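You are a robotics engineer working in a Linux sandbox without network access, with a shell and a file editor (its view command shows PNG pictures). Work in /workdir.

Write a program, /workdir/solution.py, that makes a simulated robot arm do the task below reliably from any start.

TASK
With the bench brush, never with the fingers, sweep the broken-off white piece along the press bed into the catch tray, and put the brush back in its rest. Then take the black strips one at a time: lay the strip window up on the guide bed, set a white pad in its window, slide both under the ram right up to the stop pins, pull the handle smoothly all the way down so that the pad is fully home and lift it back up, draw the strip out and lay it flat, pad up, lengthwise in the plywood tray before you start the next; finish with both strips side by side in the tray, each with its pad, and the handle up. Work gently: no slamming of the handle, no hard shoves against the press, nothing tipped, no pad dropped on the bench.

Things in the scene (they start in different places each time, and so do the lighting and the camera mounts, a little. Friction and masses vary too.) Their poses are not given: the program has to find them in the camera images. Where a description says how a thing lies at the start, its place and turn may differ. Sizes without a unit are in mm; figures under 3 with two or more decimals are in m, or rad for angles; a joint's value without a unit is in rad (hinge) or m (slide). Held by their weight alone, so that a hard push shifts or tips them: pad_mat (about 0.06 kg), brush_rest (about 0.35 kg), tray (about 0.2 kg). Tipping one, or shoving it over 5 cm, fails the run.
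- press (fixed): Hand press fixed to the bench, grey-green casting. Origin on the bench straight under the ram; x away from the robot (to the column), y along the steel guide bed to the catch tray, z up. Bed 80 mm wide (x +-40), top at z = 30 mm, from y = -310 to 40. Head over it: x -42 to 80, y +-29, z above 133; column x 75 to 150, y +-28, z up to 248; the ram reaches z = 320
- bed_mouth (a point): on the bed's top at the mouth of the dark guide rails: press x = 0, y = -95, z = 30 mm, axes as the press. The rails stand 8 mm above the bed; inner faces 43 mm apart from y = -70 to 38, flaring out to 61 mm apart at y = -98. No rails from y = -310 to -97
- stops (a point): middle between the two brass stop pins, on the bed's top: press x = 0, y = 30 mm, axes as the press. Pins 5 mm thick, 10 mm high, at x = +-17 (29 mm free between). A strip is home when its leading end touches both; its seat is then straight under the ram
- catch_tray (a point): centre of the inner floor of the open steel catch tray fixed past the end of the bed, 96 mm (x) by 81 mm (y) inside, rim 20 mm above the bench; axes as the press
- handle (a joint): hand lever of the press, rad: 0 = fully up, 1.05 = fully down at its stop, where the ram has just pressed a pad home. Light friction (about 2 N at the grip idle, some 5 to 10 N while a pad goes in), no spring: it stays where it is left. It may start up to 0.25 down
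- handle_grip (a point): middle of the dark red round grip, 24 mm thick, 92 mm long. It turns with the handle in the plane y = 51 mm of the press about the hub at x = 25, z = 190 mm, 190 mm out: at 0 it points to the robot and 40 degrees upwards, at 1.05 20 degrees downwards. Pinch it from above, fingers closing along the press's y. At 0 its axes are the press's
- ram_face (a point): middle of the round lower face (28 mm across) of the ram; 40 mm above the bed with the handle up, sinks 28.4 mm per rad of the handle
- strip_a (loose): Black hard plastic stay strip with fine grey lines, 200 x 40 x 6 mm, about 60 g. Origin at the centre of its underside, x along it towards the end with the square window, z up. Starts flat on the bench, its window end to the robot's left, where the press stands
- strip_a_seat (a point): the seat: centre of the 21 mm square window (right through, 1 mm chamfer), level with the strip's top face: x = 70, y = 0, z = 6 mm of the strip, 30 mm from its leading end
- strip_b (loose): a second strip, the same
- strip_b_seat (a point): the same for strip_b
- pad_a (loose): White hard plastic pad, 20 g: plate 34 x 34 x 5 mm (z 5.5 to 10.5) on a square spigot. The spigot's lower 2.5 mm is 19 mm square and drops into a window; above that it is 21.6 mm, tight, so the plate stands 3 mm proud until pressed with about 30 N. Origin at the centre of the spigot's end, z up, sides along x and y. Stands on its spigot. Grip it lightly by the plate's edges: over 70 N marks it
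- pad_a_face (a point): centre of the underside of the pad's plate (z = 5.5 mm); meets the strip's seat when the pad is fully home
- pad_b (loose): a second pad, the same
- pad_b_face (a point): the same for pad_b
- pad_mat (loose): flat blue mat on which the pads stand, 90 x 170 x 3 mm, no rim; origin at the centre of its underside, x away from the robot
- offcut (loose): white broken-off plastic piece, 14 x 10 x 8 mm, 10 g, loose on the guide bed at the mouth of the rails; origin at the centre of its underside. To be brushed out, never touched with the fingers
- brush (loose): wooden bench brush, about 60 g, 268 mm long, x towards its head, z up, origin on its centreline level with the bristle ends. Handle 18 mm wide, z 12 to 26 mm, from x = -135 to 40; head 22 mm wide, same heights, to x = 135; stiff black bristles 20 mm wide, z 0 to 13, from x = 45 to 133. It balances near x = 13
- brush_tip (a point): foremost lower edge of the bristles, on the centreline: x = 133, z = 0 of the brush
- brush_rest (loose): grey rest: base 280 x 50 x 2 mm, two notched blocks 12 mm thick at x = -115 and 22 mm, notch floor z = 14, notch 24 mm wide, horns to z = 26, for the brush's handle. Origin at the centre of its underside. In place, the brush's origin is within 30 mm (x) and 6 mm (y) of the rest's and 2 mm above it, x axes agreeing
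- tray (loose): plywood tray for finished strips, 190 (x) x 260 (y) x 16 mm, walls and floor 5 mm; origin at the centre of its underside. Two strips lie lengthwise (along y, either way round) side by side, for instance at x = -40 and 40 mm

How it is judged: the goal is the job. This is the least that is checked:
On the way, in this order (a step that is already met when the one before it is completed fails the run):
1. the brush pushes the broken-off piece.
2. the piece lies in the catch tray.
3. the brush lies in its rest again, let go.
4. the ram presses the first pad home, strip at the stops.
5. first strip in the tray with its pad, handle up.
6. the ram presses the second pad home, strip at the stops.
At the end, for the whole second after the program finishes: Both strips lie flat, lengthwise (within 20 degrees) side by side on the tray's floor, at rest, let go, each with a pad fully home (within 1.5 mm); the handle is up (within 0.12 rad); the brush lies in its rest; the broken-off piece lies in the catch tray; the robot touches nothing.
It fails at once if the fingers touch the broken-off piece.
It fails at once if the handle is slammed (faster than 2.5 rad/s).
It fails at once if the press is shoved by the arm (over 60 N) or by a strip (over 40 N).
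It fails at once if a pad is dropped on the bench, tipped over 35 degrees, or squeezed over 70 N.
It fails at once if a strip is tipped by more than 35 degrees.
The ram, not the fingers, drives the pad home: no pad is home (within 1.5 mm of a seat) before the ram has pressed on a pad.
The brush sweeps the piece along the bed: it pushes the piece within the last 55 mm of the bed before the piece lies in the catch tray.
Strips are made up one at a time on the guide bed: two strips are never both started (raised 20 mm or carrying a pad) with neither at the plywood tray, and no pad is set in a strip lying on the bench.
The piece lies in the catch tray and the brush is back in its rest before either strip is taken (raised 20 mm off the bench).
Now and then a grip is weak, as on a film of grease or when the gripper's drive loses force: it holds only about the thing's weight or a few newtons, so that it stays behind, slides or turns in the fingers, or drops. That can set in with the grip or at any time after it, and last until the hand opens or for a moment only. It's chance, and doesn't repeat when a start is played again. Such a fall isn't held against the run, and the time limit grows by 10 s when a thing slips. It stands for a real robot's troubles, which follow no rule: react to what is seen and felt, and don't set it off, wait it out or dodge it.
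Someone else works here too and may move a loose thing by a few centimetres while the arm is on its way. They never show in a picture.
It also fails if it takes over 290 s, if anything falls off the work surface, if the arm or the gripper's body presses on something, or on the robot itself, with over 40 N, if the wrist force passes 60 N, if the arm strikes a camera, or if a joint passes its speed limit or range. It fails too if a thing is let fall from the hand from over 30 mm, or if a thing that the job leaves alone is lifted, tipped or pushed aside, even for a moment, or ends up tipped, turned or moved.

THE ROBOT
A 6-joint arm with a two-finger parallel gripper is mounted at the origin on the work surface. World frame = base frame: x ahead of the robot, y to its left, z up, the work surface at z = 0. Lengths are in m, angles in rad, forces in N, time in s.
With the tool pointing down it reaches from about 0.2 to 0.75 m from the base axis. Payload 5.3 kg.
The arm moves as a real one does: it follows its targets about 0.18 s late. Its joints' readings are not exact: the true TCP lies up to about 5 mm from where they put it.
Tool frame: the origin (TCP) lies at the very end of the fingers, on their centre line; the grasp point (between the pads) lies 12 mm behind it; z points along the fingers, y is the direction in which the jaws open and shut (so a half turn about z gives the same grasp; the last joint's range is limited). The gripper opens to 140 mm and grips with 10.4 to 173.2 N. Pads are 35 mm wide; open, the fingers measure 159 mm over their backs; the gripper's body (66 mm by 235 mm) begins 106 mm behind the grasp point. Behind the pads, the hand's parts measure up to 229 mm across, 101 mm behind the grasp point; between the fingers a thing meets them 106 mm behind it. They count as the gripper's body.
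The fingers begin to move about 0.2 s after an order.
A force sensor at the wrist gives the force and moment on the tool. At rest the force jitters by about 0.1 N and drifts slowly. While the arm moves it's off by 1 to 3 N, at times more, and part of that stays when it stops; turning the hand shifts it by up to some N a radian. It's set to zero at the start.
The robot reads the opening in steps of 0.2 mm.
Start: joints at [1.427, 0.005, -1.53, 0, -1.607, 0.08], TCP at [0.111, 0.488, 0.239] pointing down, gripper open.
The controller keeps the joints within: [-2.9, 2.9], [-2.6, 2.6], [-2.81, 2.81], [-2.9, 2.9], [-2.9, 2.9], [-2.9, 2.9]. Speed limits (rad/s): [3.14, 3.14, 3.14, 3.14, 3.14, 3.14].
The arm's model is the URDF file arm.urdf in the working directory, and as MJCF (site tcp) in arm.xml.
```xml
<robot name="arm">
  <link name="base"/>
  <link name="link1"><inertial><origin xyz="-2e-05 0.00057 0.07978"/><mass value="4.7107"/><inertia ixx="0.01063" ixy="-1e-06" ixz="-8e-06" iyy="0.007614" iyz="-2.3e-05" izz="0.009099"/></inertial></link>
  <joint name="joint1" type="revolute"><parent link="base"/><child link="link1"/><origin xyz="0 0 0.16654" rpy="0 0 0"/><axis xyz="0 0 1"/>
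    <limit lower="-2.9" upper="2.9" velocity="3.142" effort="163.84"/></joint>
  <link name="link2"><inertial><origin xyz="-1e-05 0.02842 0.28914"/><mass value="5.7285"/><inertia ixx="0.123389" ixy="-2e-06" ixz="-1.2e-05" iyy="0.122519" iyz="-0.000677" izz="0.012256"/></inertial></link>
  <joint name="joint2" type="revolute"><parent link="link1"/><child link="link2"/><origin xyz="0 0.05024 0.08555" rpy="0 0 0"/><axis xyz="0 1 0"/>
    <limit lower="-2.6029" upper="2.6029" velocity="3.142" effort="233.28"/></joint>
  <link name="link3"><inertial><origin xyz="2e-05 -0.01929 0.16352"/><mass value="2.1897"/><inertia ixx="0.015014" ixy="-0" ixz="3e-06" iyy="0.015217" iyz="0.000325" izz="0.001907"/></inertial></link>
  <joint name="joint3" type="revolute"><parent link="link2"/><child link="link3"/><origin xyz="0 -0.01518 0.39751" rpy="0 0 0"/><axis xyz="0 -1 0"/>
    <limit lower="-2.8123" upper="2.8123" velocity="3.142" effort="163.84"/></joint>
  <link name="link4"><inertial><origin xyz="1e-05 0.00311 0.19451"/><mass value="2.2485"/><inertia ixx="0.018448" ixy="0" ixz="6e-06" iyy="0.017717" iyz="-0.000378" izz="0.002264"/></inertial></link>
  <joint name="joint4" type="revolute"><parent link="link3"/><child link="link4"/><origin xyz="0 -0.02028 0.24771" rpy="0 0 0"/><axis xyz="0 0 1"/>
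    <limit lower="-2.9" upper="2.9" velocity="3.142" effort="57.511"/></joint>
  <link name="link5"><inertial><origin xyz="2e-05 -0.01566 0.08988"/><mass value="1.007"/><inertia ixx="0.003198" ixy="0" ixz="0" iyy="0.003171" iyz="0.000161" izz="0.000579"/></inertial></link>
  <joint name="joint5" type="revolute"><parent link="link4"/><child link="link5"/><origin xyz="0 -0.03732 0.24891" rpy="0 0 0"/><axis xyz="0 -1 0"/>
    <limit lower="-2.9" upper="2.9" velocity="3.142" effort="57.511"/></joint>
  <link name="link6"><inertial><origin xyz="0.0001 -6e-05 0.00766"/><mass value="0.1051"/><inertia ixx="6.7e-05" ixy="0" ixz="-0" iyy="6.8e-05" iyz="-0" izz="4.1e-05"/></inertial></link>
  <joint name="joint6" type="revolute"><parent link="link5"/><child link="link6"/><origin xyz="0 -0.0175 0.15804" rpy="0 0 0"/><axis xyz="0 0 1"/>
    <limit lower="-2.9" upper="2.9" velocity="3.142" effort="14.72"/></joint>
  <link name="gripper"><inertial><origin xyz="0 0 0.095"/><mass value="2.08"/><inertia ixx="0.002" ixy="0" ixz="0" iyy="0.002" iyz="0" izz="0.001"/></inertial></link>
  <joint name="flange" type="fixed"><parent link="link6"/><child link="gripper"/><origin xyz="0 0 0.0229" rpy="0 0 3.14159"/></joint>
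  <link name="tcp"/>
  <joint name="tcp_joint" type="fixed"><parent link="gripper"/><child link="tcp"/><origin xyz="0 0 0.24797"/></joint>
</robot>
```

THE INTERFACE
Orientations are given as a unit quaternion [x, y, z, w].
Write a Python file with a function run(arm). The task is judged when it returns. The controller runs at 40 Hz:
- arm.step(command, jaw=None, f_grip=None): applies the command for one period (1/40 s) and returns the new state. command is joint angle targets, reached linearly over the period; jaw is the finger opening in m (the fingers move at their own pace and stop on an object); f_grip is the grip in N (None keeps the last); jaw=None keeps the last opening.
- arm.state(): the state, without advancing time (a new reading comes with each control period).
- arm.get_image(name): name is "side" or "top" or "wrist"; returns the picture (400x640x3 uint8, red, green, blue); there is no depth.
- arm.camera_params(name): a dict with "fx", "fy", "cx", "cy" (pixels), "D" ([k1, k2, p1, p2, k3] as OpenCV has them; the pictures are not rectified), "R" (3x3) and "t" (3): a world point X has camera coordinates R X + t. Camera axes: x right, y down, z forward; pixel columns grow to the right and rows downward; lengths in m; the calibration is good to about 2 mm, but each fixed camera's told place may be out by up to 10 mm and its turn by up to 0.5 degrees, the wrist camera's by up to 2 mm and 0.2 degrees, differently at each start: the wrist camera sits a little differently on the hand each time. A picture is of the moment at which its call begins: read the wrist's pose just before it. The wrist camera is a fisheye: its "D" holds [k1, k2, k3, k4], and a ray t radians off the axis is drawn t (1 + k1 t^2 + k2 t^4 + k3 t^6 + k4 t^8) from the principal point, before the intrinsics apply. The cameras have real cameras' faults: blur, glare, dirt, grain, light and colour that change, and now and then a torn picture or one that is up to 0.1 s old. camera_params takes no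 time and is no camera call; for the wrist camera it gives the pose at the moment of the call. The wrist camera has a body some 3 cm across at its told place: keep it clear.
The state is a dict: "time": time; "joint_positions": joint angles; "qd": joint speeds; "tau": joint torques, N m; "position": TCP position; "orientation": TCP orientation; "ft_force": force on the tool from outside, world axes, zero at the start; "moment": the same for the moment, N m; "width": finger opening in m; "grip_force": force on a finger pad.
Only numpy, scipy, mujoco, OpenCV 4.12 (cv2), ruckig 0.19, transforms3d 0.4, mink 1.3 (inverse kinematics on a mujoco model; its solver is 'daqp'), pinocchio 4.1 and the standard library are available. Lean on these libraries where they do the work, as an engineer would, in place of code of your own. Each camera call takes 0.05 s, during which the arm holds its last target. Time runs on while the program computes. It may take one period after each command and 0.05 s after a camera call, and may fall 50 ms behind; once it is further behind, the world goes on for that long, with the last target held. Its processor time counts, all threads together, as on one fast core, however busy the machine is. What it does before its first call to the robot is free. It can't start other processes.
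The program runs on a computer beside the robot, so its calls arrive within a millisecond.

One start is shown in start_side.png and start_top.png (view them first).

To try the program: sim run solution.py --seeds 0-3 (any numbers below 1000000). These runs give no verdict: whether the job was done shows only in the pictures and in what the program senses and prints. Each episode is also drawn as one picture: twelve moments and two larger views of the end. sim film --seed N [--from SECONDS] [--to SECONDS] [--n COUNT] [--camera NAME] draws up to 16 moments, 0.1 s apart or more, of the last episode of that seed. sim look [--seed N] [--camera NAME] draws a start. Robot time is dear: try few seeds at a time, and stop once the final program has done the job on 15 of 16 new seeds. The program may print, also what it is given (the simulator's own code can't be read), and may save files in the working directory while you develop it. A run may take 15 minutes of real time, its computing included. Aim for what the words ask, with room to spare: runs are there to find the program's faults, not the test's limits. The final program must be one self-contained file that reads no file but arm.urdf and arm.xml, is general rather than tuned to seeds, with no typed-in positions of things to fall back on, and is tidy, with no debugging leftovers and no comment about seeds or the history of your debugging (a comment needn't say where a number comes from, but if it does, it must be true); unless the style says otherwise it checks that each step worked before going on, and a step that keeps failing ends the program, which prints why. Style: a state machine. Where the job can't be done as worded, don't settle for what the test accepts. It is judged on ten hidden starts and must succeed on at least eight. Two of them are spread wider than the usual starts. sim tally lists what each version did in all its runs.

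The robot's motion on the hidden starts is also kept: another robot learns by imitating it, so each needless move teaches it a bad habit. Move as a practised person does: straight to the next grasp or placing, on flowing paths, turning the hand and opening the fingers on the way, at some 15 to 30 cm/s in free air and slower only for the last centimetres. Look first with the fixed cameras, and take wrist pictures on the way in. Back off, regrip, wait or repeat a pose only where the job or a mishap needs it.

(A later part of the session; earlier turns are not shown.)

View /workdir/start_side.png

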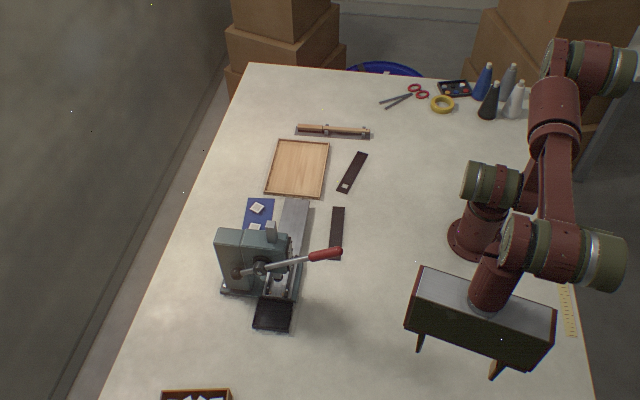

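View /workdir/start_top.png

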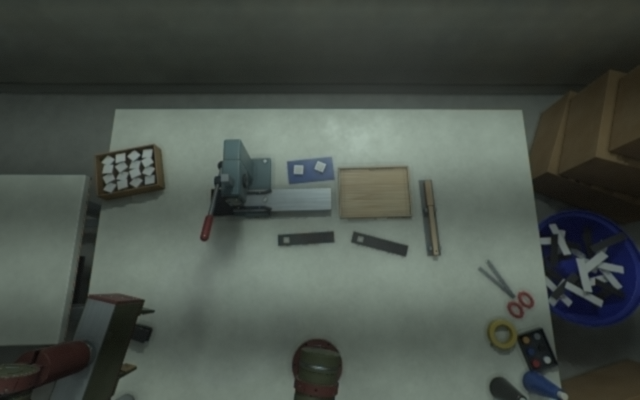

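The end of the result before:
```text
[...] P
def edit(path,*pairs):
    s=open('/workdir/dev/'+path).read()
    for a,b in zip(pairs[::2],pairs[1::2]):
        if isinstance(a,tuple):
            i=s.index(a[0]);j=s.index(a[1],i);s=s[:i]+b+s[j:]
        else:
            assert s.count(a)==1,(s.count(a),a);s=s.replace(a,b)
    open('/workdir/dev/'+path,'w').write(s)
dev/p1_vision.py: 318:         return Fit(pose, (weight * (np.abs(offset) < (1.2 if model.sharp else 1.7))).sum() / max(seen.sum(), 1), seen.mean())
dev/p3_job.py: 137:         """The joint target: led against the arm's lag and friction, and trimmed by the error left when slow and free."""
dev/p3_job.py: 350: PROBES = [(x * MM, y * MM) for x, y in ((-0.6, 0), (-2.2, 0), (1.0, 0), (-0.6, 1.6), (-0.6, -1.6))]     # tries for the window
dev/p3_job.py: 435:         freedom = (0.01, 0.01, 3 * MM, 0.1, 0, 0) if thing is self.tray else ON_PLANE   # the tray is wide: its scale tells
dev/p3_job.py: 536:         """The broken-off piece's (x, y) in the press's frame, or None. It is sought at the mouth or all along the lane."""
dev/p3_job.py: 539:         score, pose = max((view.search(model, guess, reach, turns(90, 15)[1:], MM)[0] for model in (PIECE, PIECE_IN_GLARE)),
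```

```bash
cd /workdir && sed -n 322,620p dev/p3_job.py
```

```bash
cd /workdir && sed -n 621,870p dev/p3_job.py
```

```bash
cd /workdir && cat dev/p1_vision.py dev/p2_models.py
```

```text
                low = box[0::2] - (0, 0, box[4] == 0)      # there is no way under a box that stands on the bench
                outside = np.maximum(low - local, local - box[1::2])
                distance = np.linalg.norm(np.maximum(outside, 0), axis=1) + np.minimum(outside.max(1), 0)
                room = min(room, (distance - radii).min())
    return room


def handle_frame(press, angle):
    """The lever's frame: origin at the hub, the grip along -x."""
    return press @ frame(0.025, 0.051, 0.190, 0, np.radians(40) - angle)


def bright_spots(picture):
    """How far each cell of a 1 mm plan view stands out as a spot the size of the broken-off piece."""
    return cv2.GaussianBlur(cv2.morphologyEx(cv2.GaussianBlur(picture, (0, 0), 1.2), cv2.MORPH_TOPHAT,
                                             np.ones((23, 23))), (0, 0), 3)


# ---------------------------------------------------------------- the job

TRAVEL_HEIGHT, LOOK_HEIGHT, CARRY_HEIGHT = 0.085, 0.046, 0.047
DOWN = (0.0, 0.0, -1.0)
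BRUSH_GRASP = frame(-0.012, 0, 0.010, 0, -0.31)     # near its balance, leaning clear of the press
STRIP_GRASP_HEIGHT = 0.8 * MM
STRIP_TAIL = -0.075         # where a strip is held to reach the stops with the camera clear of the head
PAD_GRASP_HEIGHT = 4.2 * MM
SPIGOT_DROP = 2.5 * MM      # how far a pad drops into a window by its own weight
PAD_SEATED = frame(0.070, 0, 0.0035)                # a pad set in a window, in the strip's frame
PROBES = [(x * MM, y * MM) for x, y in ((-0.6, 0), (-2.2, 0), (1.0, 0), (-0.6, 1.6), (-0.6, -1.6))]     # tries for the window
STRIP_LAID = frame(0, -0.215, BED, QUARTER)         # in the press's frame
STRIP_HOME = frame(0, -0.070, BED, QUARTER)
HANDLE_GRASP = frame(-0.190, 0, 0, 0, -0.44) @ frame(z=-0.015)
HANDLE_STOP, HANDLE_RADIUS = 1.05, 0.190
MAX_TRIES = 4


class Job:
    """The state machine: each state is a method that does one step, checks it and returns the next."""

    def __init__(self, robot):
        self.robot = robot
        self.floor = 0.0            # the bench's height as the joints read it
        self.press_seen_near = False
        self.sweeps, self.swept = 0, False
        self.strip = self.pad = None
        self.stage = None           # of the present strip: bare, loaded or pressed
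        self.stowed = []
        self.target = None          # the loose thing being fetched or carried
        self.held = None            # its pose in the hand frame
        self.astray = False         # after a mishap it may sit askew in the fingers
        self.pad_gauged = False     # whether it is known how high the held pad sits in the fingers
        self.handle_angle = 0.0
        self.lever = None           # the press's frame, corrected to suit the handle
        self.retake = self.survey   # the state that takes the present thing afresh

    def run(self):
        state, failures = self.survey, Counter()
        while state is not None:
            try:
                state = state()
            except (Mishap, Redo) as trouble:
                step = state.__name__, len(self.stowed)
                failures[step] += 1
                if failures[step] >= MAX_TRIES:
                    print(f"Stopped: {state.__name__} keeps failing: {trouble}.")
                    return
                print(f"{state.__name__}: {trouble}; trying again.")
                if isinstance(trouble, Redo):
                    state = trouble.state
                elif self.held is None or self.robot.held_width is None or trouble.take_afresh or failures[step] > 1:
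                    state = self.recover
                self.robot.steady()
        print("Done: the bed is swept and both strips lie in the tray with their pads pressed home.")

    # ------------------------------------------------------------ knowing where things are

    def others(self, *left_out):
        things = [self.press, self.tray, self.mat, self.rest, self.brush, *self.strips, *self.pads]
        return [thing for thing in things if thing not in left_out]

    def in_press(self, pose):
        return between(self.press.pose, pose)[:3, 3]

    def settle(self, thing, pose):
        """The pose with the height and pitch at which the thing would lie there."""
        pose = level(pose, self.floor)
        if thing in (self.tray, self.mat, self.rest):
            return pose
        under = [other for other in (self.press, self.tray, self.mat, self.rest, *self.strips) if other is not thing]
        x = np.arange(thing.solids[0][0], thing.solids[0][1] + 1, 2.0) * MM
        if thing.model is PAD:
            x = np.zeros(1)
        line = apply(pose, np.outer(x, (1, 0, 0)))
        ground = np.max([other.heights(line) + other.pose[2, 3] - self.floor for other in under] + [0 * x], 0)
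        balance = 0.0
        if thing is self.brush:     # its handle is 12 mm above its bristle ends
            ground, balance = ground - 0.012 * (x < 0.045), 0.013
        slopes = np.linspace(-0.3, 0.3, 121)
        rests = (ground - np.outer(slopes, x - balance)).max(1)
        best = np.argmin(rests + 1e-4 * np.abs(slopes))
        return pose @ frame(z=rests[best] - slopes[best] * balance, pitch=-np.arctan(slopes[best]))

    def find(self, view, thing, guess, reach=0.05, turn=20):
        """A good fit of the thing near a guess, or None."""
        angles = turns(45, 7.5) if thing.model is PAD else turns(turn, 2.5)
        cell = 3 * MM if thing in (self.tray, self.mat) or reach > 0.07 else 2 * MM
        for twin in self.others(thing):
            if thing.width and twin.width == thing.width:
                view.hide(twin.pose, np.add(twin.solids[0], (-3, 3, -3, 3, 0, 0)))
        if thing.model is PADDED_STRIP:
            for box in PRESS_HEAD + PRESS_RAILS:
                view.hide(self.press.pose, box)
        least_seen = 0.6 if thing.model is PAD else 0.2
        freedom = (0.01, 0.01, 3 * MM, 0.1, 0, 0) if thing is self.tray else ON_PLANE   # the tray is wide: its scale tells
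        if not view.fisheye:
            models = [(thing.model, 0.6)]
        elif thing is self.brush:
            models = [(BRUSH, 0.75), (BRUSH_ASTRAY, 0.6)][int(gap(guess, self.rest.pose) > 0.04):]
        else:
            models = [(thing.model, 0.6), (thing.model.either_way(), 0.6)]

        def fitted(model, pose):
            fit = view.fit(model, self.settle(thing, pose), freedom)
            fit = view.fit(model, self.settle(thing, fit.pose), freedom, (2, 2) if freedom[2] else (2,))
            return fit._replace(pose=level(fit.pose, self.floor)) if freedom[2] else fit

        for model, enough in models:
            (score, pose), = view.search(model, guess, reach, angles, cell)
            if score < (0.0 if view.fisheye else 0.3):
                continue
            fit = fitted(model, pose)
            if fit.support < 0.85 and view.fisheye:     # it may have caught a shadow's edge
                others = [guess, fit.pose @ frame(y=3 * MM), fit.pose @ frame(y=-3 * MM)]
                fit = max(fit, *(fitted(model, other) for other in others),
                          key=lambda rival: rival.support * min(rival.seen / (fit.seen + 1e-6), 1.0))
            if fit.support > enough and fit.seen > least_seen:
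                return fit
        return None

    def locate(self, view, thing, riders=(), **limits):
        """Update a thing's pose from a picture, and with it the riders that lie on it."""
        fit = self.find(view, thing, thing.pose if thing.placed is None else thing.placed, **limits)
        if fit is None:
            return False
        for rider in riders:
            if np.isfinite(thing.heights(rider.pose[None, :3, 3])[0]):
                rider.pose = fit.pose @ between(thing.pose, rider.pose)
        unmoved = thing.placed is not None and span(pose_vector(fit.pose) - pose_vector(thing.placed)) < 7 * MM
        thing.pose = self.settle(thing, thing.placed) if unmoved else fit.pose
        return True

    def locate_press(self, view):
        """Update the press from the rails' two screws, which shadows do not shift; its edges help with its turn."""
        pose = self.press.pose
        if not self.press_seen_near:
            pose = view.search(PRESS_ROUGH, pose, 0.03, [0.0], 2.5 * MM)[0][1]
        screws = SCREWS.about(BETWEEN_SCREWS)
        score, guess = view.search(screws, pose @ frame(*BETWEEN_SCREWS), (0.010, 0.014), [0.0], 0.7 * MM)[0]
        anchor = view.fit(screws, guess, (MM, MM, 0, 0.03, 0, 0), (1.5, 1.5))
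        edges = view.fit(PRESS_NEAR.about(BETWEEN_SCREWS), anchor.pose, (0, 0, 0, 0.005, 0, 0), (2, 2))
        found = score > 0.12 and anchor.support > 0.75 and edges.support > 0.4
        if found:
            yaw = np.mean([heading(pose), heading(anchor.pose), heading(edges.pose)])
            self.press.pose = frame(*anchor.pose[:3, 3], yaw) @ frame(*-BETWEEN_SCREWS)
        return found

    def align_fixed_cameras(self):
        """Carry the first close sight of the press over to what the fixed cameras saw."""
        self.press_seen_near = True
        shift = frame(*(self.press.pose - self.press_from_top)[:2, 3])
        for thing in (self.tray, self.mat, *self.strips, *self.pads):
            thing.pose = shift @ thing.pose
        guess = frame(*self.press_from_side[:3, 3], heading(self.press.pose))
        self.press_from_side = self.side_at_start.fit(PRESS_FROM_SIDE, guess, (0.01, 0.01, 0, 0, 0, 0), (3, 2)).pose

    def brush_in_rest(self):
        offset = between(self.rest.pose, self.brush.pose)
        return abs(offset[0, 3]) < 0.02 and abs(offset[1, 3]) < 5 * MM and abs(heading(offset)) < 0.06

    def lies_true(self, strip):
        """Whether a strip lies flat and lengthwise on the bed."""
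        offset = between(self.press.pose @ STRIP_LAID, strip.pose)
        return abs(offset[1, 3]) < 0.010 and abs(offset[2, 3]) < MM and abs(heading(offset)) < 0.1

    def set_floor(self, height):
        for thing in self.others():
            thing.pose = raised(thing.pose, height - self.floor)
        self.floor = height

    def read_handle(self):
        """The handle's angle: where along its arc the side camera sees the red grip."""
        angles = np.arange(-0.2, 1.3, 0.01)
        grip = np.outer(np.linspace(-0.225, -0.155, 8), (1, 0, 0))
        arc = np.array([apply(handle_frame(self.press_from_side, angle), grip) for angle in angles])
        for _ in range(3):
            view = self.robot.fixed_look("side")
            redness = view.sample(view.channel("red"), view.project(arc)).mean(1)
            redness -= np.median(redness)
            peak = np.argmax(redness)
            if redness[peak] > 3:
                weight = np.clip(redness - redness[peak] / 2, 0, None) * (np.abs(angles - angles[peak]) < 0.15)
                return np.average(angles, weights=weight)
            self.robot.wait(0.15)
        raise Mishap("the side camera does not show the handle")

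    def piece_in_catch_tray(self):
        """Whether the side camera sees a bright spot in the catch tray that was not there at the start."""
        xs, ys = np.arange(-70, 71) * MM, np.arange(20, 161) * MM
        now, before = (view.plan("light", self.press_from_side @ frame(z=0.008), xs, ys)[0]
                       for view in (self.robot.fixed_look("side"), self.side_at_start))
        change = now / np.median(now[:, -10:]) - before / np.median(before[:, -10:])
        return bright_spots(change)[26:-26, 18:-40].max() > 0.12

    def find_piece(self, view, anywhere):
        """The broken-off piece's (x, y) in the press's frame, or None. It is sought at the mouth or all along the lane."""
        middle, reach = (-0.065, (0.014, 0.045)) if anywhere else (-0.080, (0.010, 0.020))
        guess = self.press.pose @ frame(0, middle, BED)
        score, pose = max((view.search(model, guess, reach, turns(90, 15)[1:], MM)[0] for model in (PIECE, PIECE_IN_GLARE)),
                          key=lambda found: found[0])
        return tuple(self.in_press(pose)[:2]) if score > 0.13 else None

    def find_grip(self, view):
        """How far along the press's y the red grip lies from where it is expected, or None."""
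        xs, ys = np.arange(-222, -154, 2) * MM, np.arange(-26, 27) * MM
        picture, clear = view.plan("red", handle_frame(self.lever, self.handle_angle), xs, ys)
        redness = np.median(picture, 0)
        redness -= np.percentile(redness, 20)
        weight = np.clip(redness / max(redness.max(), 1e-6) - 0.3, 0, 0.3) * clear.all(0)
        return np.average(ys, weights=weight) if redness.max() > 2 and 15 < weight.sum() / 0.3 < 32 else None

    def window_end_in_place(self, view):
        """Check on the strip on the bed when the hand hides all but its window end."""
        expected = self.strip.pose @ frame(0.085)
        fit = view.fit(STRIP_NOSE, expected, (3 * MM, 3 * MM, 0, 0.01, 0, 0), (6, 4, 2))
        return fit.support > 0.55 and gap(fit.pose, expected) < 6 * MM

    def confirm(self, test):
        """Whether a test passes on one of the next few wrist pictures."""
        for _ in range(3):
            if test(self.robot.look()):
                return True
            self.robot.wait(0.1)
        return False

    # ------------------------------------------------------------ fetching and carrying

    def holding_at(self, pose):
        """The hand frame that puts the held thing at a pose."""
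        return pose @ np.linalg.inv(self.held)

    def travel(self, hand, speed, blend):
        """Go to a hand frame, swinging wide of the press's head if the straight way is tight."""
        robot = self.robot
        start, end = robot.goal, pose_vector(hand)
        tall = [Thing(None, PRESS_TALL, self.press.pose)]
        way = [frame(*(start + share * (end - start))) for share in np.linspace(0, 1, 13)]
        room = [clearance(pose, 0.06, tall) for pose in way]
        if min(room) < min(room[0], room[-1], 0.02) - 2 * MM:
            tight = way[np.argmin(room)]
            away = (tight - self.press.pose)[:2, 3]
            robot.go(frame(*away * (0.05 - min(room)) / np.linalg.norm(away)) @ tight, speed, blend)
            blend = 0.06
        robot.go(hand, speed, blend)

    def close_in(self, aim, observe, tolerance=4 * MM, rough=False):
        """Come down to aim(), taking wrist pictures on the way in.

        A picture may be stale or torn, so the hand goes by one only if it agrees with what was
        expected or with the picture before. If the place is known only roughly, it steers early too.
        """
        robot = self.robot
        last = aim()
        robot.go(last, NEAR, 0.045)
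        if rough:
            robot.arrive_over(0.010)
            if observe(robot.look()):
                last = aim()
                robot.go(last, 0.15)
        for _ in range(9):
            robot.arrive_over(0.3 * tolerance)
            if not observe(robot.look()):
                robot.wait(0.075)
                continue
            hand = aim()
            if span(pose_vector(hand) - pose_vector(last)) < tolerance:
                correction = span(pose_vector(hand) - robot.goal)
                robot.go(hand, 0.15)
                if correction < 2 * tolerance:
                    return
            last = hand
        raise Mishap("the wrist camera gives no steady sight of the place")

    def reach_for(self, thing, grasps, opening, observe, height=TRAVEL_HEIGHT):
        """Bring the open fingers over the first of the grasps that has room; returns its hand frame."""
        robot = self.robot
        self.target, self.held = thing, None
        options = []
        for grasp in grasps:
            skew = thing.width * (abs(np.cos(heading(grasp))) + abs(np.sin(heading(grasp))) - 1)
```

```text
            options += [(grasp, width + skew) for width in (opening, thing.width + 8 * MM)]

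        def aim():
            rooms = []
            for grasp, width in options:
                rooms.append(min(clearance(thing.pose @ grasp, jaws, self.others(thing))
                                 for jaws in (width, thing.width + 6 * MM)))
                if rooms[-1] > 4 * MM:
                    break
            if self.astray and max(rooms) < -6 * MM:
                raise Mishap("there is no room for the hand")
            options.insert(0, options.pop(int(np.argmax(rooms))))
            hand, robot.opening = thing.pose @ options[0][0], options[0][1]
            return at_height(hand, max(self.floor + LOOK_HEIGHT, hand[2, 3] + 0.012))

        over = aim()
        self.travel(at_height(over, max(self.floor + height, over[2, 3])), FREE, 0.04)
        self.close_in(aim, observe, rough=not self.press_seen_near)
        return thing.pose @ options[0][0]

    def creep_down_to(self, hand, leeway=4 * MM):
        """Feel the way down to a grasp on a thing that lies astray, perhaps hard by another."""
        robot = self.robot
        robot.finish(MM)
        if robot.feel(DOWN, robot.goal[2] - hand[2, 3], 0.018):
            if robot.goal[2] > hand[2, 3] + leeway:
                raise Mishap("a finger came down on something")
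            robot.go(raised(robot.goal_frame, STRIP_GRASP_HEIGHT), NEAR)

    def take(self, force):
        """Grip the target; the fingers centre it and square it up."""
        may_lean = self.astray and self.target in self.strips
        self.robot.grip(self.target.width, force, 9 * MM if may_lean else 3 * MM)
        self.target.placed = None
        x, _, z = between(self.robot.hand, self.target.pose)[:3, 3]
        self.held = frame(x, 0, z, 0, pitch_of(self.target.pose) - pitch_of(self.robot.hand))

    def hide_held(self, view):
        view.hide(view.hand @ self.held, np.add(self.target.solids[0], (-3, 3, -2, 2, 0, 0)))

    def check_grip(self, view, limit=0.07):
        """Update where a held brush or strip sits in the fingers, then leave it out of the view.

        Raises Mishap if it has turned by more than the limit.
        """
        expected = view.hand @ self.held
        pivot = between(expected, view.hand)[:3, 3]
        model = self.target.model.about(pivot)
        freedom = (3 * MM, 0.5 * MM, 0, 0, 0.02, 0)
        guess = expected @ frame(*pivot)
        fit = view.fit(model, guess, freedom, (6, 3, 2))
        if fit.support < 0.8:
            guesses = [guess @ frame(pitch=tilt) for tilt in (0.12, 0.24, -0.12)]
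            guesses.append(view.search(model, guess, (0.04, 0.0), [0.0], 2 * MM)[0][1])
            rival = max((view.fit(model, other, freedom, (3, 2)) for other in guesses), key=lambda fit: fit.support)
            if rival.support > max(fit.support + 0.15, 0.8):
                fit = rival
        if fit.support > 0.7:
            change = between(expected, fit.pose @ frame(*-pivot))
            if abs(pitch_of(change)) > (0.2 if self.astray else limit):
                self.robot.brake()
                raise Mishap("it has turned in the fingers", take_afresh=True)
            self.held = self.held @ frame(change[0, 3])
        self.hide_held(view)

    def draw_back(self):
        """If the held thing reaches in under the press's head, pull it back along the bed."""
        robot = self.robot
        x, y, z = self.in_press(robot.goal_frame @ self.held @ frame(self.target.solids[0][1] * MM))
        if abs(x) < 0.025 and y > -0.025 and z > BED - 0.01:
            back = -self.press.pose[:3, 1]
            robot.go(raised(robot.goal_frame, 2 * MM), NEAR)
            robot.go(frame(*back * (y + 0.050)) @ robot.goal_frame, 0.16, 1.5 * MM)
            robot.go(frame(*back * 0.055) @ raised(robot.goal_frame, 0.012), 0.16, 0.03)

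    def carry(self, pose):
        """Lift the held thing and take it, low over the bench, to above a pose."""
        robot = self.robot
        self.draw_back()
        now = robot.goal_frame @ self.held
        height = self.floor + CARRY_HEIGHT + 0.012 * self.astray
        if now[2, 3] < height - 6 * MM:
            robot.go(self.holding_at(level(now, height)), 0.15)
            blend = 0.024
        else:
            blend = 0.05
        self.travel(self.holding_at(at_height(pose, height)), CARRY, blend)
        while self.target.model is not PAD and span(robot.goal - robot.pose) > 0.2:
            robot.wait(0.45)
            self.check_grip(robot.look(), 0.17)     # pictures at speed show only large turns surely

    def set_down(self, pose, early, speed=TOUCH):
        """Lower the held thing to a pose until it is felt to rest; returns how far above the pose that is."""
        robot = self.robot
        early, late = (0.020, 0.020) if self.astray else (early, 5 * MM)
        robot.go(raised(self.holding_at(pose), early), 0.07)
        robot.feel(DOWN, early + late, 0.012 if self.astray else speed)
        self.target.pose = robot.hand @ self.held
        high = self.target.pose[2, 3] - pose[2, 3]
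        if high > early + 3 * MM:
            robot.go(raised(robot.goal_frame, 0.012), NEAR)
            self.astray = self.target.model is not PAD
            raise Mishap("it came to rest too high")
        return high

    def let_go(self, opening, height):
        self.robot.release(opening)
        self.held, self.astray = None, False
        self.robot.go(at_height(self.robot.goal_frame, self.floor + height), 0.2)

    # ------------------------------------------------------------ states: looking and sweeping

    def survey(self):
        robot = self.robot
        top, side = robot.fixed_look("top", 3), robot.fixed_look("side", 3)
        self.side_at_start = side

        def refined(view, model, found, least):
            if found[-1][0] < least:
                raise Redo("the fixed cameras do not show everything", self.survey)
            return [view.fit(model, pose, ON_PLANE, (2, 1.5)).pose for _, pose in found]

        def in_reach(view, model, angles, count=1, yaw=0.0):
            reach = (0.58, 0.3) if yaw else (0.3, 0.58)
            found = view.search(model, frame(0.5, 0, 0, yaw), reach, angles, 4.5 * MM, count, 0.11)
            return refined(view, model, found, 0.12)

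        def near(view, model, guess, reach, angles, count=1):
            return refined(view, model, view.search(model, guess, reach, angles, 3 * MM, count, 0.04), 0.05)

        rough, = in_reach(side, PRESS_LOW, turns(24, 3))
        self.press_from_side, = near(side, PRESS_FROM_SIDE, rough, 0.02, turns(6, 1))
        self.press_from_top, = near(top, PRESS_FROM_TOP, self.press_from_side, 0.04, turns(4, 1))
        yaw = (heading(self.press_from_top) + heading(self.press_from_side)) / 2
        self.press = Thing(PRESS_NEAR, PRESS_SOLIDS + PRESS_TALL, frame(*self.press_from_top[:3, 3], yaw))
        self.tray = Thing(TRAY, TRAY_SOLIDS, *in_reach(top, TRAY, turns(45, 3)))
        self.mat = Thing(MAT, [(-45, 45, -85, 85, 0, 3)], *in_reach(top, MAT, turns(60, 6)))
        self.rest = Thing(REST, REST_SOLIDS, *in_reach(top, BRUSH, turns(60, 3)))
        self.brush = Thing(BRUSH, [(-135, 135, -11, 11, 0, 26)], raised(self.rest.pose, 2 * MM), 0.018)
        self.strips = [Thing(STRIP, [(-100, 100, -20, 20, 0, 6)], pose, 0.040)
                       for pose in in_reach(top, STRIP, turns(60, 4), 2, QUARTER)]
        self.pads = [Thing(PAD, [(-17, 17, -17, 17, 0, 10.5)], pose, 0.034)
                     for pose in near(top, PAD, raised(self.mat.pose, 3 * MM), (0.04, 0.08), turns(45, 10), 2)]
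        robot.calibrate_wrist()
        return self.take_brush

    def take_brush(self):
        self.retake = self.take_brush

        def observe(view):
            if gap(self.brush.pose, self.rest.pose) < 0.04:
                self.locate(view, self.rest, [self.brush])
            return self.locate(view, self.brush)

        hand = self.reach_for(self.brush, [BRUSH_GRASP], 0.040, observe)
        self.astray = not self.brush_in_rest()
        if self.astray:     # it gets a true grip only out of its rest, so it goes there first
            self.creep_down_to(raised(hand, -2 * MM), 0.012)
        else:
            self.robot.go(hand, NEAR)
        self.take(22)
        return self.return_brush if self.swept or self.astray else self.sweep

    def sweep(self):
        robot = self.robot
        piece = [0.0, -0.085]       # the mouth of the rails, unless the piece is seen

        def brush_with_tip_at(x, y, rise=0.0):
            return self.press.pose @ frame(x, y - 0.133, BED + rise, QUARTER)

        def start(rise=0.0):
            return brush_with_tip_at(0.0, -0.125, rise)

        def observe(view):
            self.check_grip(view)
            if not self.locate_press(view):
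                return False
            piece[:] = self.find_piece(view, self.sweeps > 0) or piece
            return True

        self.carry(start())
        self.close_in(lambda: self.holding_at(start(0.013)), observe, 2.5 * MM, not self.press_seen_near)
        if not self.press_seen_near:
            self.align_fixed_cameras()
        rise = self.set_down(start(), 4 * MM, 0.012) + 0.3 * MM
        if rise < -3.5 * MM:
            raise Mishap("the bristles were not felt to meet the bed", take_afresh=True)
        self.sweeps += 1
        aside = np.clip(piece[0], -8 * MM, 8 * MM) if abs(piece[0]) > 3 * MM else 0.0
        robot.go(self.holding_at(brush_with_tip_at(0.0, 0.052, rise)), 0.09)
        robot.go(self.holding_at(brush_with_tip_at(aside, 0.052, rise)), NEAR)
        while span(robot.goal - robot.pose) > 2 * MM:
            robot.tick()
            if aside and self.in_press(robot.hand @ self.held @ frame(0.133))[1] > min(piece[1] - 0.008, -0.020):
                robot.go(self.holding_at(brush_with_tip_at(0.0, 0.052, rise)), 0.025)     # steer it between the pins
                aside = 0.0
            if np.dot(robot.force, self.press.pose[:3, 1]) < -14:
                robot.back_off()
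                raise Redo("the brush met resistance", self.sweep)
        self.draw_back()
        for _ in range(4):
            robot.wait(0.2)
            if self.piece_in_catch_tray():
                self.swept = True
                return self.return_brush
        raise Redo("the piece is not in the catch tray", self.sweep)

    def return_brush(self):
        def home():
            return raised(self.rest.pose, 2 * MM)

        def observe(view):
            self.check_grip(view)
            return self.locate(view, self.rest)

        def lies_in_rest(view):
            return (self.locate(view, self.rest, reach=0.015, turn=5) and self.locate(view, self.brush, reach=0.03)
                    and self.brush_in_rest())

        self.carry(home())
        self.close_in(lambda: self.holding_at(raised(home(), 0.020 + 0.020 * self.astray)), observe, 2 * MM)
        self.set_down(home(), 2.5 * MM, 0.012)
        self.let_go(0.040, TRAVEL_HEIGHT)
        if not self.confirm(lies_in_rest):
            raise Mishap("the brush does not lie in its rest")
        return self.next_strip if self.swept else self.take_brush

    # ------------------------------------------------------------ states: making up a strip

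    def next_strip(self):
        waiting = [strip for strip in self.strips if strip not in self.stowed]
        if not waiting:
            self.robot.finish()
            self.robot.wait(0.2)
            return None
        self.strip = min(waiting, key=lambda strip: gap(strip.pose, self.robot.hand))
        self.stage, self.pad = "bare", None
        return self.take_strip

    def take_strip(self):
        """Take the present strip wherever it lies: as near its middle as there is room, or by its tail to slide it."""
        robot, strip = self.robot, self.strip
        self.retake = self.take_strip
        places = [STRIP_TAIL] if self.stage == "loaded" else list(np.linspace(0, STRIP_TAIL, 6))
        if self.astray and self.stage != "loaded":
            places += [0.015, 0.030, 0.045, 0.060]
        astride = self.stage == "loaded" and gap(robot.goal_frame, strip.pose @ PAD_SEATED) < 0.01
        hand = self.reach_for(strip, [frame(x, 0, STRIP_GRASP_HEIGHT) for x in places], 0.056,
                              lambda view: self.locate(view, strip), LOOK_HEIGHT if astride else TRAVEL_HEIGHT)
        if self.astray:
```

```text
"""Sweep the press bed with the brush, then fit, press and stow a pad in each of two strips.

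The job is a state machine (class Job). Things are found by fitting edge models of them to the
pictures: roughly with the fixed cameras, finely with the wrist camera on the way in. Every
contact is felt for with the force sensor. Lengths are in m, except in the models, which are in mm.
"""
from collections import Counter, deque, namedtuple
from copy import copy

import cv2
import mink
import mujoco
import numpy as np
import ruckig
from scipy.spatial.transform import Rotation

cv2.setNumThreads(1)

MM = 1e-3
QUARTER = np.pi / 2


# ---------------------------------------------------------------- frames

def frame(x=0.0, y=0.0, z=0.0, yaw=0.0, pitch=0.0, roll=0.0):
    """4x4 transform from a position and turns about z, then y, then x."""
    cy, sy, cp, sp, cr, sr = np.cos(yaw), np.sin(yaw), np.cos(pitch), np.sin(pitch), np.cos(roll), np.sin(roll)
    return np.array([[cy * cp, cy * sp * sr - sy * cr, cy * sp * cr + sy * sr, x],
                     [sy * cp, sy * sp * sr + cy * cr, sy * sp * cr - cy * sr, y],
                     [-sp, cp * sr, cp * cr, z],
                     [0.0, 0.0, 0.0, 1.0]])


def apply(T, points):
    return np.asarray(points) @ T[:3, :3].T + T[:3, 3]


def between(A, B):
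    """Frame B as seen from frame A."""
    return np.linalg.solve(A, B)


def heading(T):
    return np.arctan2(T[1, 0], T[0, 0])


def pitch_of(T):
    return -np.arcsin(T[2, 0])


def wrap(angle, period=2 * np.pi):
    return (angle + period / 2) % period - period / 2


def level(T, z=None):
    """The frame laid flat, at height z if that is given."""
    return frame(T[0, 3], T[1, 3], T[2, 3] if z is None else z, heading(T))


def raised(T, rise):
    return frame(z=rise) @ T


def at_height(T, z):
    return raised(T, z - T[2, 3])


def gap(A, B):
    """Horizontal distance between two frames."""
    return np.linalg.norm(A[:2, 3] - B[:2, 3])


def turns(limit, step):
    """Angles from -limit to limit degrees, in rad."""
    return np.radians(np.arange(-limit, limit + 0.01, step))


def box_points(box, count=2):
    """A grid of points, in m, over a box given as (x0, x1, y0, y1, z0, z1) in mm."""
    axes = [np.linspace(low, high, count) for low, high in zip(box[0::2], box[1::2])]
    return np.stack(np.meshgrid(*axes), -1).reshape(-1, 3) * MM


# ---------------------------------------------------------------- edge models

class Model:
    """Straight edges (start, end, sign) of a thing, sampled into points.

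    Sign 1: the colour channel is higher to the left of the edge, seen from above;
    -1: it is lower there; 0: either. If the thing has a thickness, it lies to the left of its
    edges, and a side that faces the camera shows its lower edge as the outline.
    """

    def __init__(self, channel, spacing, edges, thickness=0.0):
        self.channel, self.thickness = channel, thickness * MM
        self.sharp = channel in ("light", "shade", "white", "lit wood")     # colour edges are softer than these
        points, along, signs, owner = [], [], [], []
        for index, (start, end, sign) in enumerate(edges):
            start, end = np.array(start, float), np.array(end, float)
            length = np.linalg.norm(end - start)
            count = max(4, round(length / spacing))
            for share in (np.arange(count) + 1.0) / (count + 1):
                points.append((start + share * (end - start)) * MM)
                along.append((end - start) / length)
                signs.append(sign)
                owner.append(index)
        self.points, self.along = np.array(points), np.array(along)
        self.signs, self.owner = np.array(signs), np.array(owner)

    def seen_from(self, eye):
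        """The points of the outline for an eye given in the thing's frame."""
        sight = eye - self.points
        facing = self.along[:, 1] * sight[:, 0] > self.along[:, 0] * sight[:, 1]
        return self.points - np.outer(facing, (0.0, 0.0, self.thickness))

    def about(self, origin):
        """The same edges, measured from another origin."""
        twin = copy(self)
        twin.points = self.points - origin
        return twin

    def either_way(self):
        """The same edges, lighter or darker: for glare and for unusual backgrounds."""
        twin = copy(self)
        twin.signs = 0 * self.signs
        return twin


def outline(corners, z, sign):
    """Edges along a run of corners at height z."""
    return [((*a, z), (*b, z), sign) for a, b in zip(corners, corners[1:])]


def rectangle(half_x, half_y, z, sign, x=0):
    """Edges of a rectangle; sign 1 means higher inside."""
    corners = [(x - half_x, -half_y), (x + half_x, -half_y), (x + half_x, half_y), (x - half_x, half_y)]
    return outline(corners + corners[:1], z, sign)


def mirrored(edges, axis):
    """The edges together with their mirror images across the given axis."""
    flip = np.where(np.arange(3) == axis, -1, 1)
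    return edges + [(flip * np.array(end), flip * np.array(start), sign) for start, end, sign in edges]


#MODELS


# ---------------------------------------------------------------- pictures

HAND_ROW = 272          # the gripper's body fills the wrist picture from about this row down
Fit = namedtuple("Fit", "pose support seen")


class View:
    """One picture with its camera, and the means to find edge models in it."""

    def __init__(self, image, params, fisheye=False):
        self.image = image.astype(np.float32)
        self.fisheye = fisheye
        self.focal = np.array([params["fx"], params["fy"]])
        self.centre = np.array([params["cx"], params["cy"]])
        self.distortion = np.array(params["D"], float)
        self.to_camera = np.eye(4)
        self.to_camera[:3, :3], self.to_camera[:3, 3] = params["R"], params["t"]
        self.clear = np.zeros(image.shape[:2], np.uint8)
        self.clear[3:-3, 3:-3] = 1
        self.channels = {}

    @property
    def eye(self):
        return np.linalg.inv(self.to_camera)[:3, 3]

    def project(self, points):
        local = apply(self.to_camera, points)
        across, depth = local[..., :2], local[..., 2:]
        radius = np.sqrt(across[..., :1] ** 2 + across[..., 1:] ** 2) + 1e-12
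        if self.fisheye:
            off_axis = np.arctan2(radius, depth)
            terms = self.distortion
        else:
            off_axis = radius / np.maximum(depth, 1e-3)
            terms = self.distortion[[0, 1, 4]]
        drawn = off_axis * np.polyval([*terms[::-1], 1.0], off_axis ** 2)
        return across * (drawn / radius) * self.focal + self.centre

    def hide(self, pose, box):
        """Leave out what a box (mm) at a pose covers."""
        pixels = self.project(apply(pose, box_points(box, 3)))
        cv2.fillConvexPoly(self.clear, cv2.convexHull(np.round(pixels).astype(np.int32)), 0)

    def channel(self, name):
        if name not in self.channels:
            red, green, blue = cv2.split(self.image)
            if name == "light":
                plane = (red + green + blue) / 3
            elif name == "shade":   # on a log scale, to see into shadows as well as into glare
                light = self.channel("light")
                plane = 60 * cv2.log(light + 0.15 * float(light[:HAND_ROW:8, ::8].mean()) + 2)
            elif name == "lit wood":    # tells the brush from the tray and from its own shadow
                warmth = np.maximum(red - 0.8 * blue, 0)
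                plane = 60 * cv2.log(warmth + 0.3 * float(warmth[:HAND_ROW:8, ::8].mean()) + 4)
            elif name == "white":
                plane = (red + green) / 2
            else:
                floor = 0.25 * float(green[::8, ::8].mean()) + 2
                high, low = {"wood": (red, blue), "blue": (blue, red), "red": (red, green)}[name]
                plane = cv2.GaussianBlur(100 * (high + floor) / (high + low + 2 * floor), (0, 0), 0.7)
            self.channels[name] = plane
        return self.channels[name]

    @staticmethod
    def sample(plane, pixels, interpolation=cv2.INTER_LINEAR):
        return cv2.remap(plane, pixels.astype(np.float32), None, interpolation)

    def visible(self, pixels):
        return self.sample(self.clear, pixels, cv2.INTER_NEAREST) > 0

    def plan(self, name, plane, xs, ys):
        """A channel redrawn on a grid in the xy plane of a frame, and where it is in sight."""
        grid = np.stack(np.broadcast_arrays(xs[:, None], ys[None, :], 0.0), -1)
        pixels = self.project(apply(plane, grid))
        return self.sample(self.channel(name), pixels), self.visible(pixels)

    def search(self, model, guess, reach, turns, cell, count=1, apart=0.0):
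        """The best places for the model within reach (x, y) of the guess, as (score, pose).

        A model point scores on an edge that runs its way, loses a little off one, and is neutral out of sight.
        """
        height = np.median(model.points[:, 2])
        eye = apply(np.linalg.inv(guess), self.eye)
        points = model.seen_from(eye)
        shapes = []
        for turn in turns:
            spin = frame(yaw=turn)
            ends = apply(spin, np.stack([points, points + model.along * MM]))
            flat = (eye + (ends - eye) * (height - eye[2]) / (ends[..., 2:] - eye[2]))[..., :2]
            along = flat[1] - flat[0]
            left = along[:, ::-1] * (-1, 1) / np.linalg.norm(along, axis=1, keepdims=True)
            shapes.append((np.round(flat[0] / cell).astype(int), left.astype(np.float32)))
        margin = np.max([np.abs(cells).max(0) for cells, _ in shapes], 0)
        span = np.ceil(np.broadcast_to(reach, 2) / cell).astype(int)
        xs, ys = (np.arange(-n, n + 1) * cell for n in span + margin)
        picture, clear = self.plan(model.channel, guess @ frame(z=height), xs, ys)
        picture = cv2.GaussianBlur(picture, (0, 0), 0.8)
        slope_x, slope_y = cv2.Sobel(picture, -1, 0, 1), cv2.Sobel(picture, -1, 1, 0)
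        size = cv2.magnitude(slope_x, slope_y)
        noise = 4 * np.median(size[clear][::7]) + 2 if clear.any() else 1.0
        clear = cv2.erode(clear.astype(np.float32), None)
        gain = clear / (size + np.float32(noise))
        slope_x, slope_y = slope_x * gain, slope_y * gain
        rows, columns = 2 * span + 1
        scores = np.zeros((len(turns), rows, columns), np.float32)
        for score, (cells, left) in zip(scores, shapes):
            for edge in range(model.owner[-1] + 1):
                members = np.flatnonzero(model.owner == edge)
                sign, normal = int(model.signs[members[0]]), left[members[0]]
                response = slope_x * normal[0] + slope_y * normal[1]
                response = (response * sign if sign else np.abs(response) * 0.7) - 0.22 * clear
                for row, column in cells[members] + margin:
                    score += response[row:row + rows, column:column + columns]
        found = []
        x, y = np.arange(-span[0], span[0] + 1) * cell, np.arange(-span[1], span[1] + 1) * cell
        for _ in range(count):
            turn, row, column = np.unravel_index(np.argmax(scores), scores.shape)
            found.append((scores[turn, row, column] / len(model.points),
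                          guess @ frame(x[row], y[column], 0.0, turns[turn])))
            scores[:, np.hypot(x[:, None] - x[row], y[None, :] - y[column]) < apart] = -np.inf
        return found

    def edges(self, model, points, pose, reach):
        """For each point: its pixel, its normal, the offset to the edge there, a weight, and if it is in sight."""
        pixels = self.project(apply(pose, points))
        along = self.project(apply(pose, points + model.along * MM)) - pixels
        along /= np.linalg.norm(along, axis=1, keepdims=True)
        left = along[:, ::-1] * (1, -1)
        offsets = np.arange(-reach - 1.5, reach + 1.6, 0.5)
        line = pixels[:, None] + offsets[None, :, None] * left[:, None]
        plane = self.channel(model.channel)
        profile = sum(self.sample(plane, line + step * along[:, None]) for step in (-1.5, 0.0, 1.5)) / 3
        high, low = (profile[:, 4:] + profile[:, 3:-1]) / 2, (profile[:, 1:-3] + profile[:, :-4]) / 2
        rise = np.where(model.signs[:, None] == 0, np.abs(high - low), (high - low) * model.signs[:, None])
        offsets = offsets[2:-2]
        merit = rise * np.exp(-0.5 * (offsets / reach) ** 2)
        faint = 0.04 * profile.mean(1) + 1.0 if model.channel in ("light", "white") else 2.0 if model.sharp else 0.6
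        if model.channel == "light":  # a dark thing's own edge before that of its shadow
            merit = merit / (np.minimum(high, low) + 0.1 * profile.max(1, keepdims=True) + 2)
        crest = (rise[:, 1:-1] >= rise[:, :-2]) & (rise[:, 1:-1] >= rise[:, 2:])
        peak = 1 + np.argmax(merit[:, 1:-1] * crest, 1)
        rows = np.arange(len(peak))
        before, top, after = (rise[rows, peak + k] for k in (-1, 0, 1))
        offset = offsets[peak] + 0.25 * np.clip((after - before) / np.maximum(2 * top - before - after, 1e-6), -1, 1)
        seen = self.visible(pixels[:, None])[:, 0]
        return pixels, left, offset, np.clip(top / faint - 0.5, 0, 1) * crest[rows, peak - 1] * seen, seen

    def fit(self, model, guess, freedom, reaches=(4, 3, 2)):
        """Pull the model on to the picture's edges.

        Freedom is how far the guess may be out in its own (x, y, z, yaw, pitch, roll); 0 is fixed.
        Support is the share of the points in sight that end up on an edge.
        """
        points = model.seen_from(apply(np.linalg.inv(guess), self.eye))
        free = np.flatnonzero(freedom)
        prior = np.diag(1 / np.array(freedom)[free] ** 2)
        change = np.zeros(6)
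        for reach in reaches:
            pixels, left, offset, weight, _ = self.edges(model, points, guess @ frame(*change), reach)
            nudged = [self.project(apply(guess @ frame(*(change + 1e-4 * np.eye(6)[k])), points)) for k in free]
            jacobian = np.stack([((moved - pixels) * left).sum(1) / 1e-4 for moved in nudged], 1)
            step = np.zeros(len(free))
            for spread in np.linspace(reach, max(0.3 * reach, 0.6), 5):
                trust = weight / (1 + ((offset - jacobian @ step) / spread) ** 2) ** 2
                step = np.linalg.solve(jacobian.T @ (jacobian * trust[:, None]) + prior,
                                       jacobian.T @ (trust * offset) - prior @ change[free])
            change[free] += step
        pose = guess @ frame(*change)
        _, _, offset, weight, seen = self.edges(model, points, pose, 2)
        return Fit(pose, (weight * (np.abs(offset) < (1.2 if model.sharp else 1.7))).sum() / max(seen.sum(), 1), seen.mean())
OPEN_FINGERS = Model("light", 2, mirrored(
    [((-13, 70.9, 0), (11, 70.9, 0), -1), ((16.3, 73, 0), (16.3, 77.5, 0), -1),
     ((16.3, 79.6, 3), (16.3, 82.6, 45), -1), ((-16.7, 70.9, 22), (-17, 70.9, 2), -1)], 1)).about((0, 0.4 * MM, 0))
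STRIP_RIM = rectangle(100, 20, 5.7, -1)
STRIP_ENDS = STRIP_RIM[1::2]
WINDOW = outline([(59.5, -10.5), (59.5, 10.5), (80.5, 10.5), (80.5, -10.5), (59.5, -10.5)], 5.3, -1)
STRIP = Model("light", 7, STRIP_RIM + STRIP_ENDS + WINDOW, 5.3)
STRIP_NOSE = Model("light", 2, outline([(0, -20), (15, -20), (15, 20), (0, 20)], 5.7, -1), 5.3)
PADDED_STRIP = Model("light", 7, mirrored(outline([(-100, -20), (45, -20)], 5.7, -1), 1) + 2 * STRIP_ENDS
                     + 2 * rectangle(17, 17, 12.5, 1, x=70), 5.0)
PAD = Model("white", 3, rectangle(17, 17, 10.2, 1), 4.4)
PIECE = Model("shade", 2.5, rectangle(7, 5, 8, 1))
PIECE_IN_GLARE = Model("shade", 2.5, rectangle(7, 5, 8, -1))
MAT = Model("blue", 12, rectangle(45, 85, 3, 1))
TRAY = Model("wood", 14, rectangle(94.5, 129.5, 16, 1), 16)
REST = Model("light", 9, rectangle(140, 25, 2, -1) + 2 * mirrored(outline([(140, 12), (140, 25)], 2, -1), 1))
BRUSH_RIM = (mirrored(outline([(-135, -9), (38, -9)], 25, 1) + outline([(42, -11), (135, -11)], 25, 1), 1)
             + 2 * outline([(135, -9), (135, 9)], 25, 1) + outline([(-135, 7), (-135, -7)], 25, 1))
BRUSH = Model("wood", 7, BRUSH_RIM, 11)
BRUSH_ASTRAY = Model("lit wood", 7, BRUSH_RIM + 2 * outline([(41, 9), (41, -9)], 25, 1))
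BED_RIM = outline([(-40, -105), (-40, -310), (40, -310), (40, -105)], 30, 0)
BASE_SIDES = outline([(-55, 0), (-55, -88)], 8, -1) + outline([(165, -88), (165, -35)], 13, -1)
BASE_FRONT = outline([(-54, -90), (-43, -90)], 10, -1) + outline([(65, -90), (165, -90)], 13, -1)
RAIL = (outline([(21.5, -15), (21.5, -70), (30.5, -98)], 35, -1)
        + outline([(30.5, -98), (39, -95)], 38, -1) + outline([(30.5, -68), (30.5, -15)], 38, -1))
SCREW = outline([(26.8 + 2.8 * np.cos(a), -55 + 2.8 * np.sin(a)) for a in np.linspace(0, 2 * np.pi, 7)], 39, 1)
SCREWS = Model("shade", 2, mirrored(SCREW, 0))
BETWEEN_SCREWS = np.array([0, -0.055, 0])
PRESS_NEAR = Model("light", 6, mirrored(RAIL, 0) + BED_RIM + BASE_SIDES)
PRESS_ROUGH = Model("shade", 8, mirrored(RAIL, 0) + BED_RIM + BASE_SIDES + BASE_FRONT)
PRESS_FOOT = (outline([(50, 50), (50, 126), (-50, 126), (-50, 46)], 8, -1) + outline([(160, 38), (55, 38)], 2, -1)
              + outline([(-55, 40), (-55, -88)], 4, -1) + outline([(-40, -130), (-40, -310), (40, -310)], 30, 0))
PRESS_LOW = Model("light", 10, PRESS_FOOT)
PRESS_FROM_SIDE = Model("light", 8, PRESS_FOOT + outline([(20, -25), (140, -25)], 245, 0)
                        + outline([(147, -22), (147, 22)], 244, -1) + [((147, 25, 235), (147, 25, 70), -1)]
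                        + outline([(140, 26), (-35, 26)], 244, 0))
PRESS_FROM_TOP = Model("light", 8, BED_RIM + BASE_SIDES + BASE_FRONT + outline([(-55, 40), (-55, 0)], 5, -1)
                       + outline([(-50, 124), (-50, 46)], 5, -1) + outline([(-35, -26), (145, -26)], 244, 0)
                       + outline([(148, -24), (148, 25), (70, 25)], 244, -1))
```

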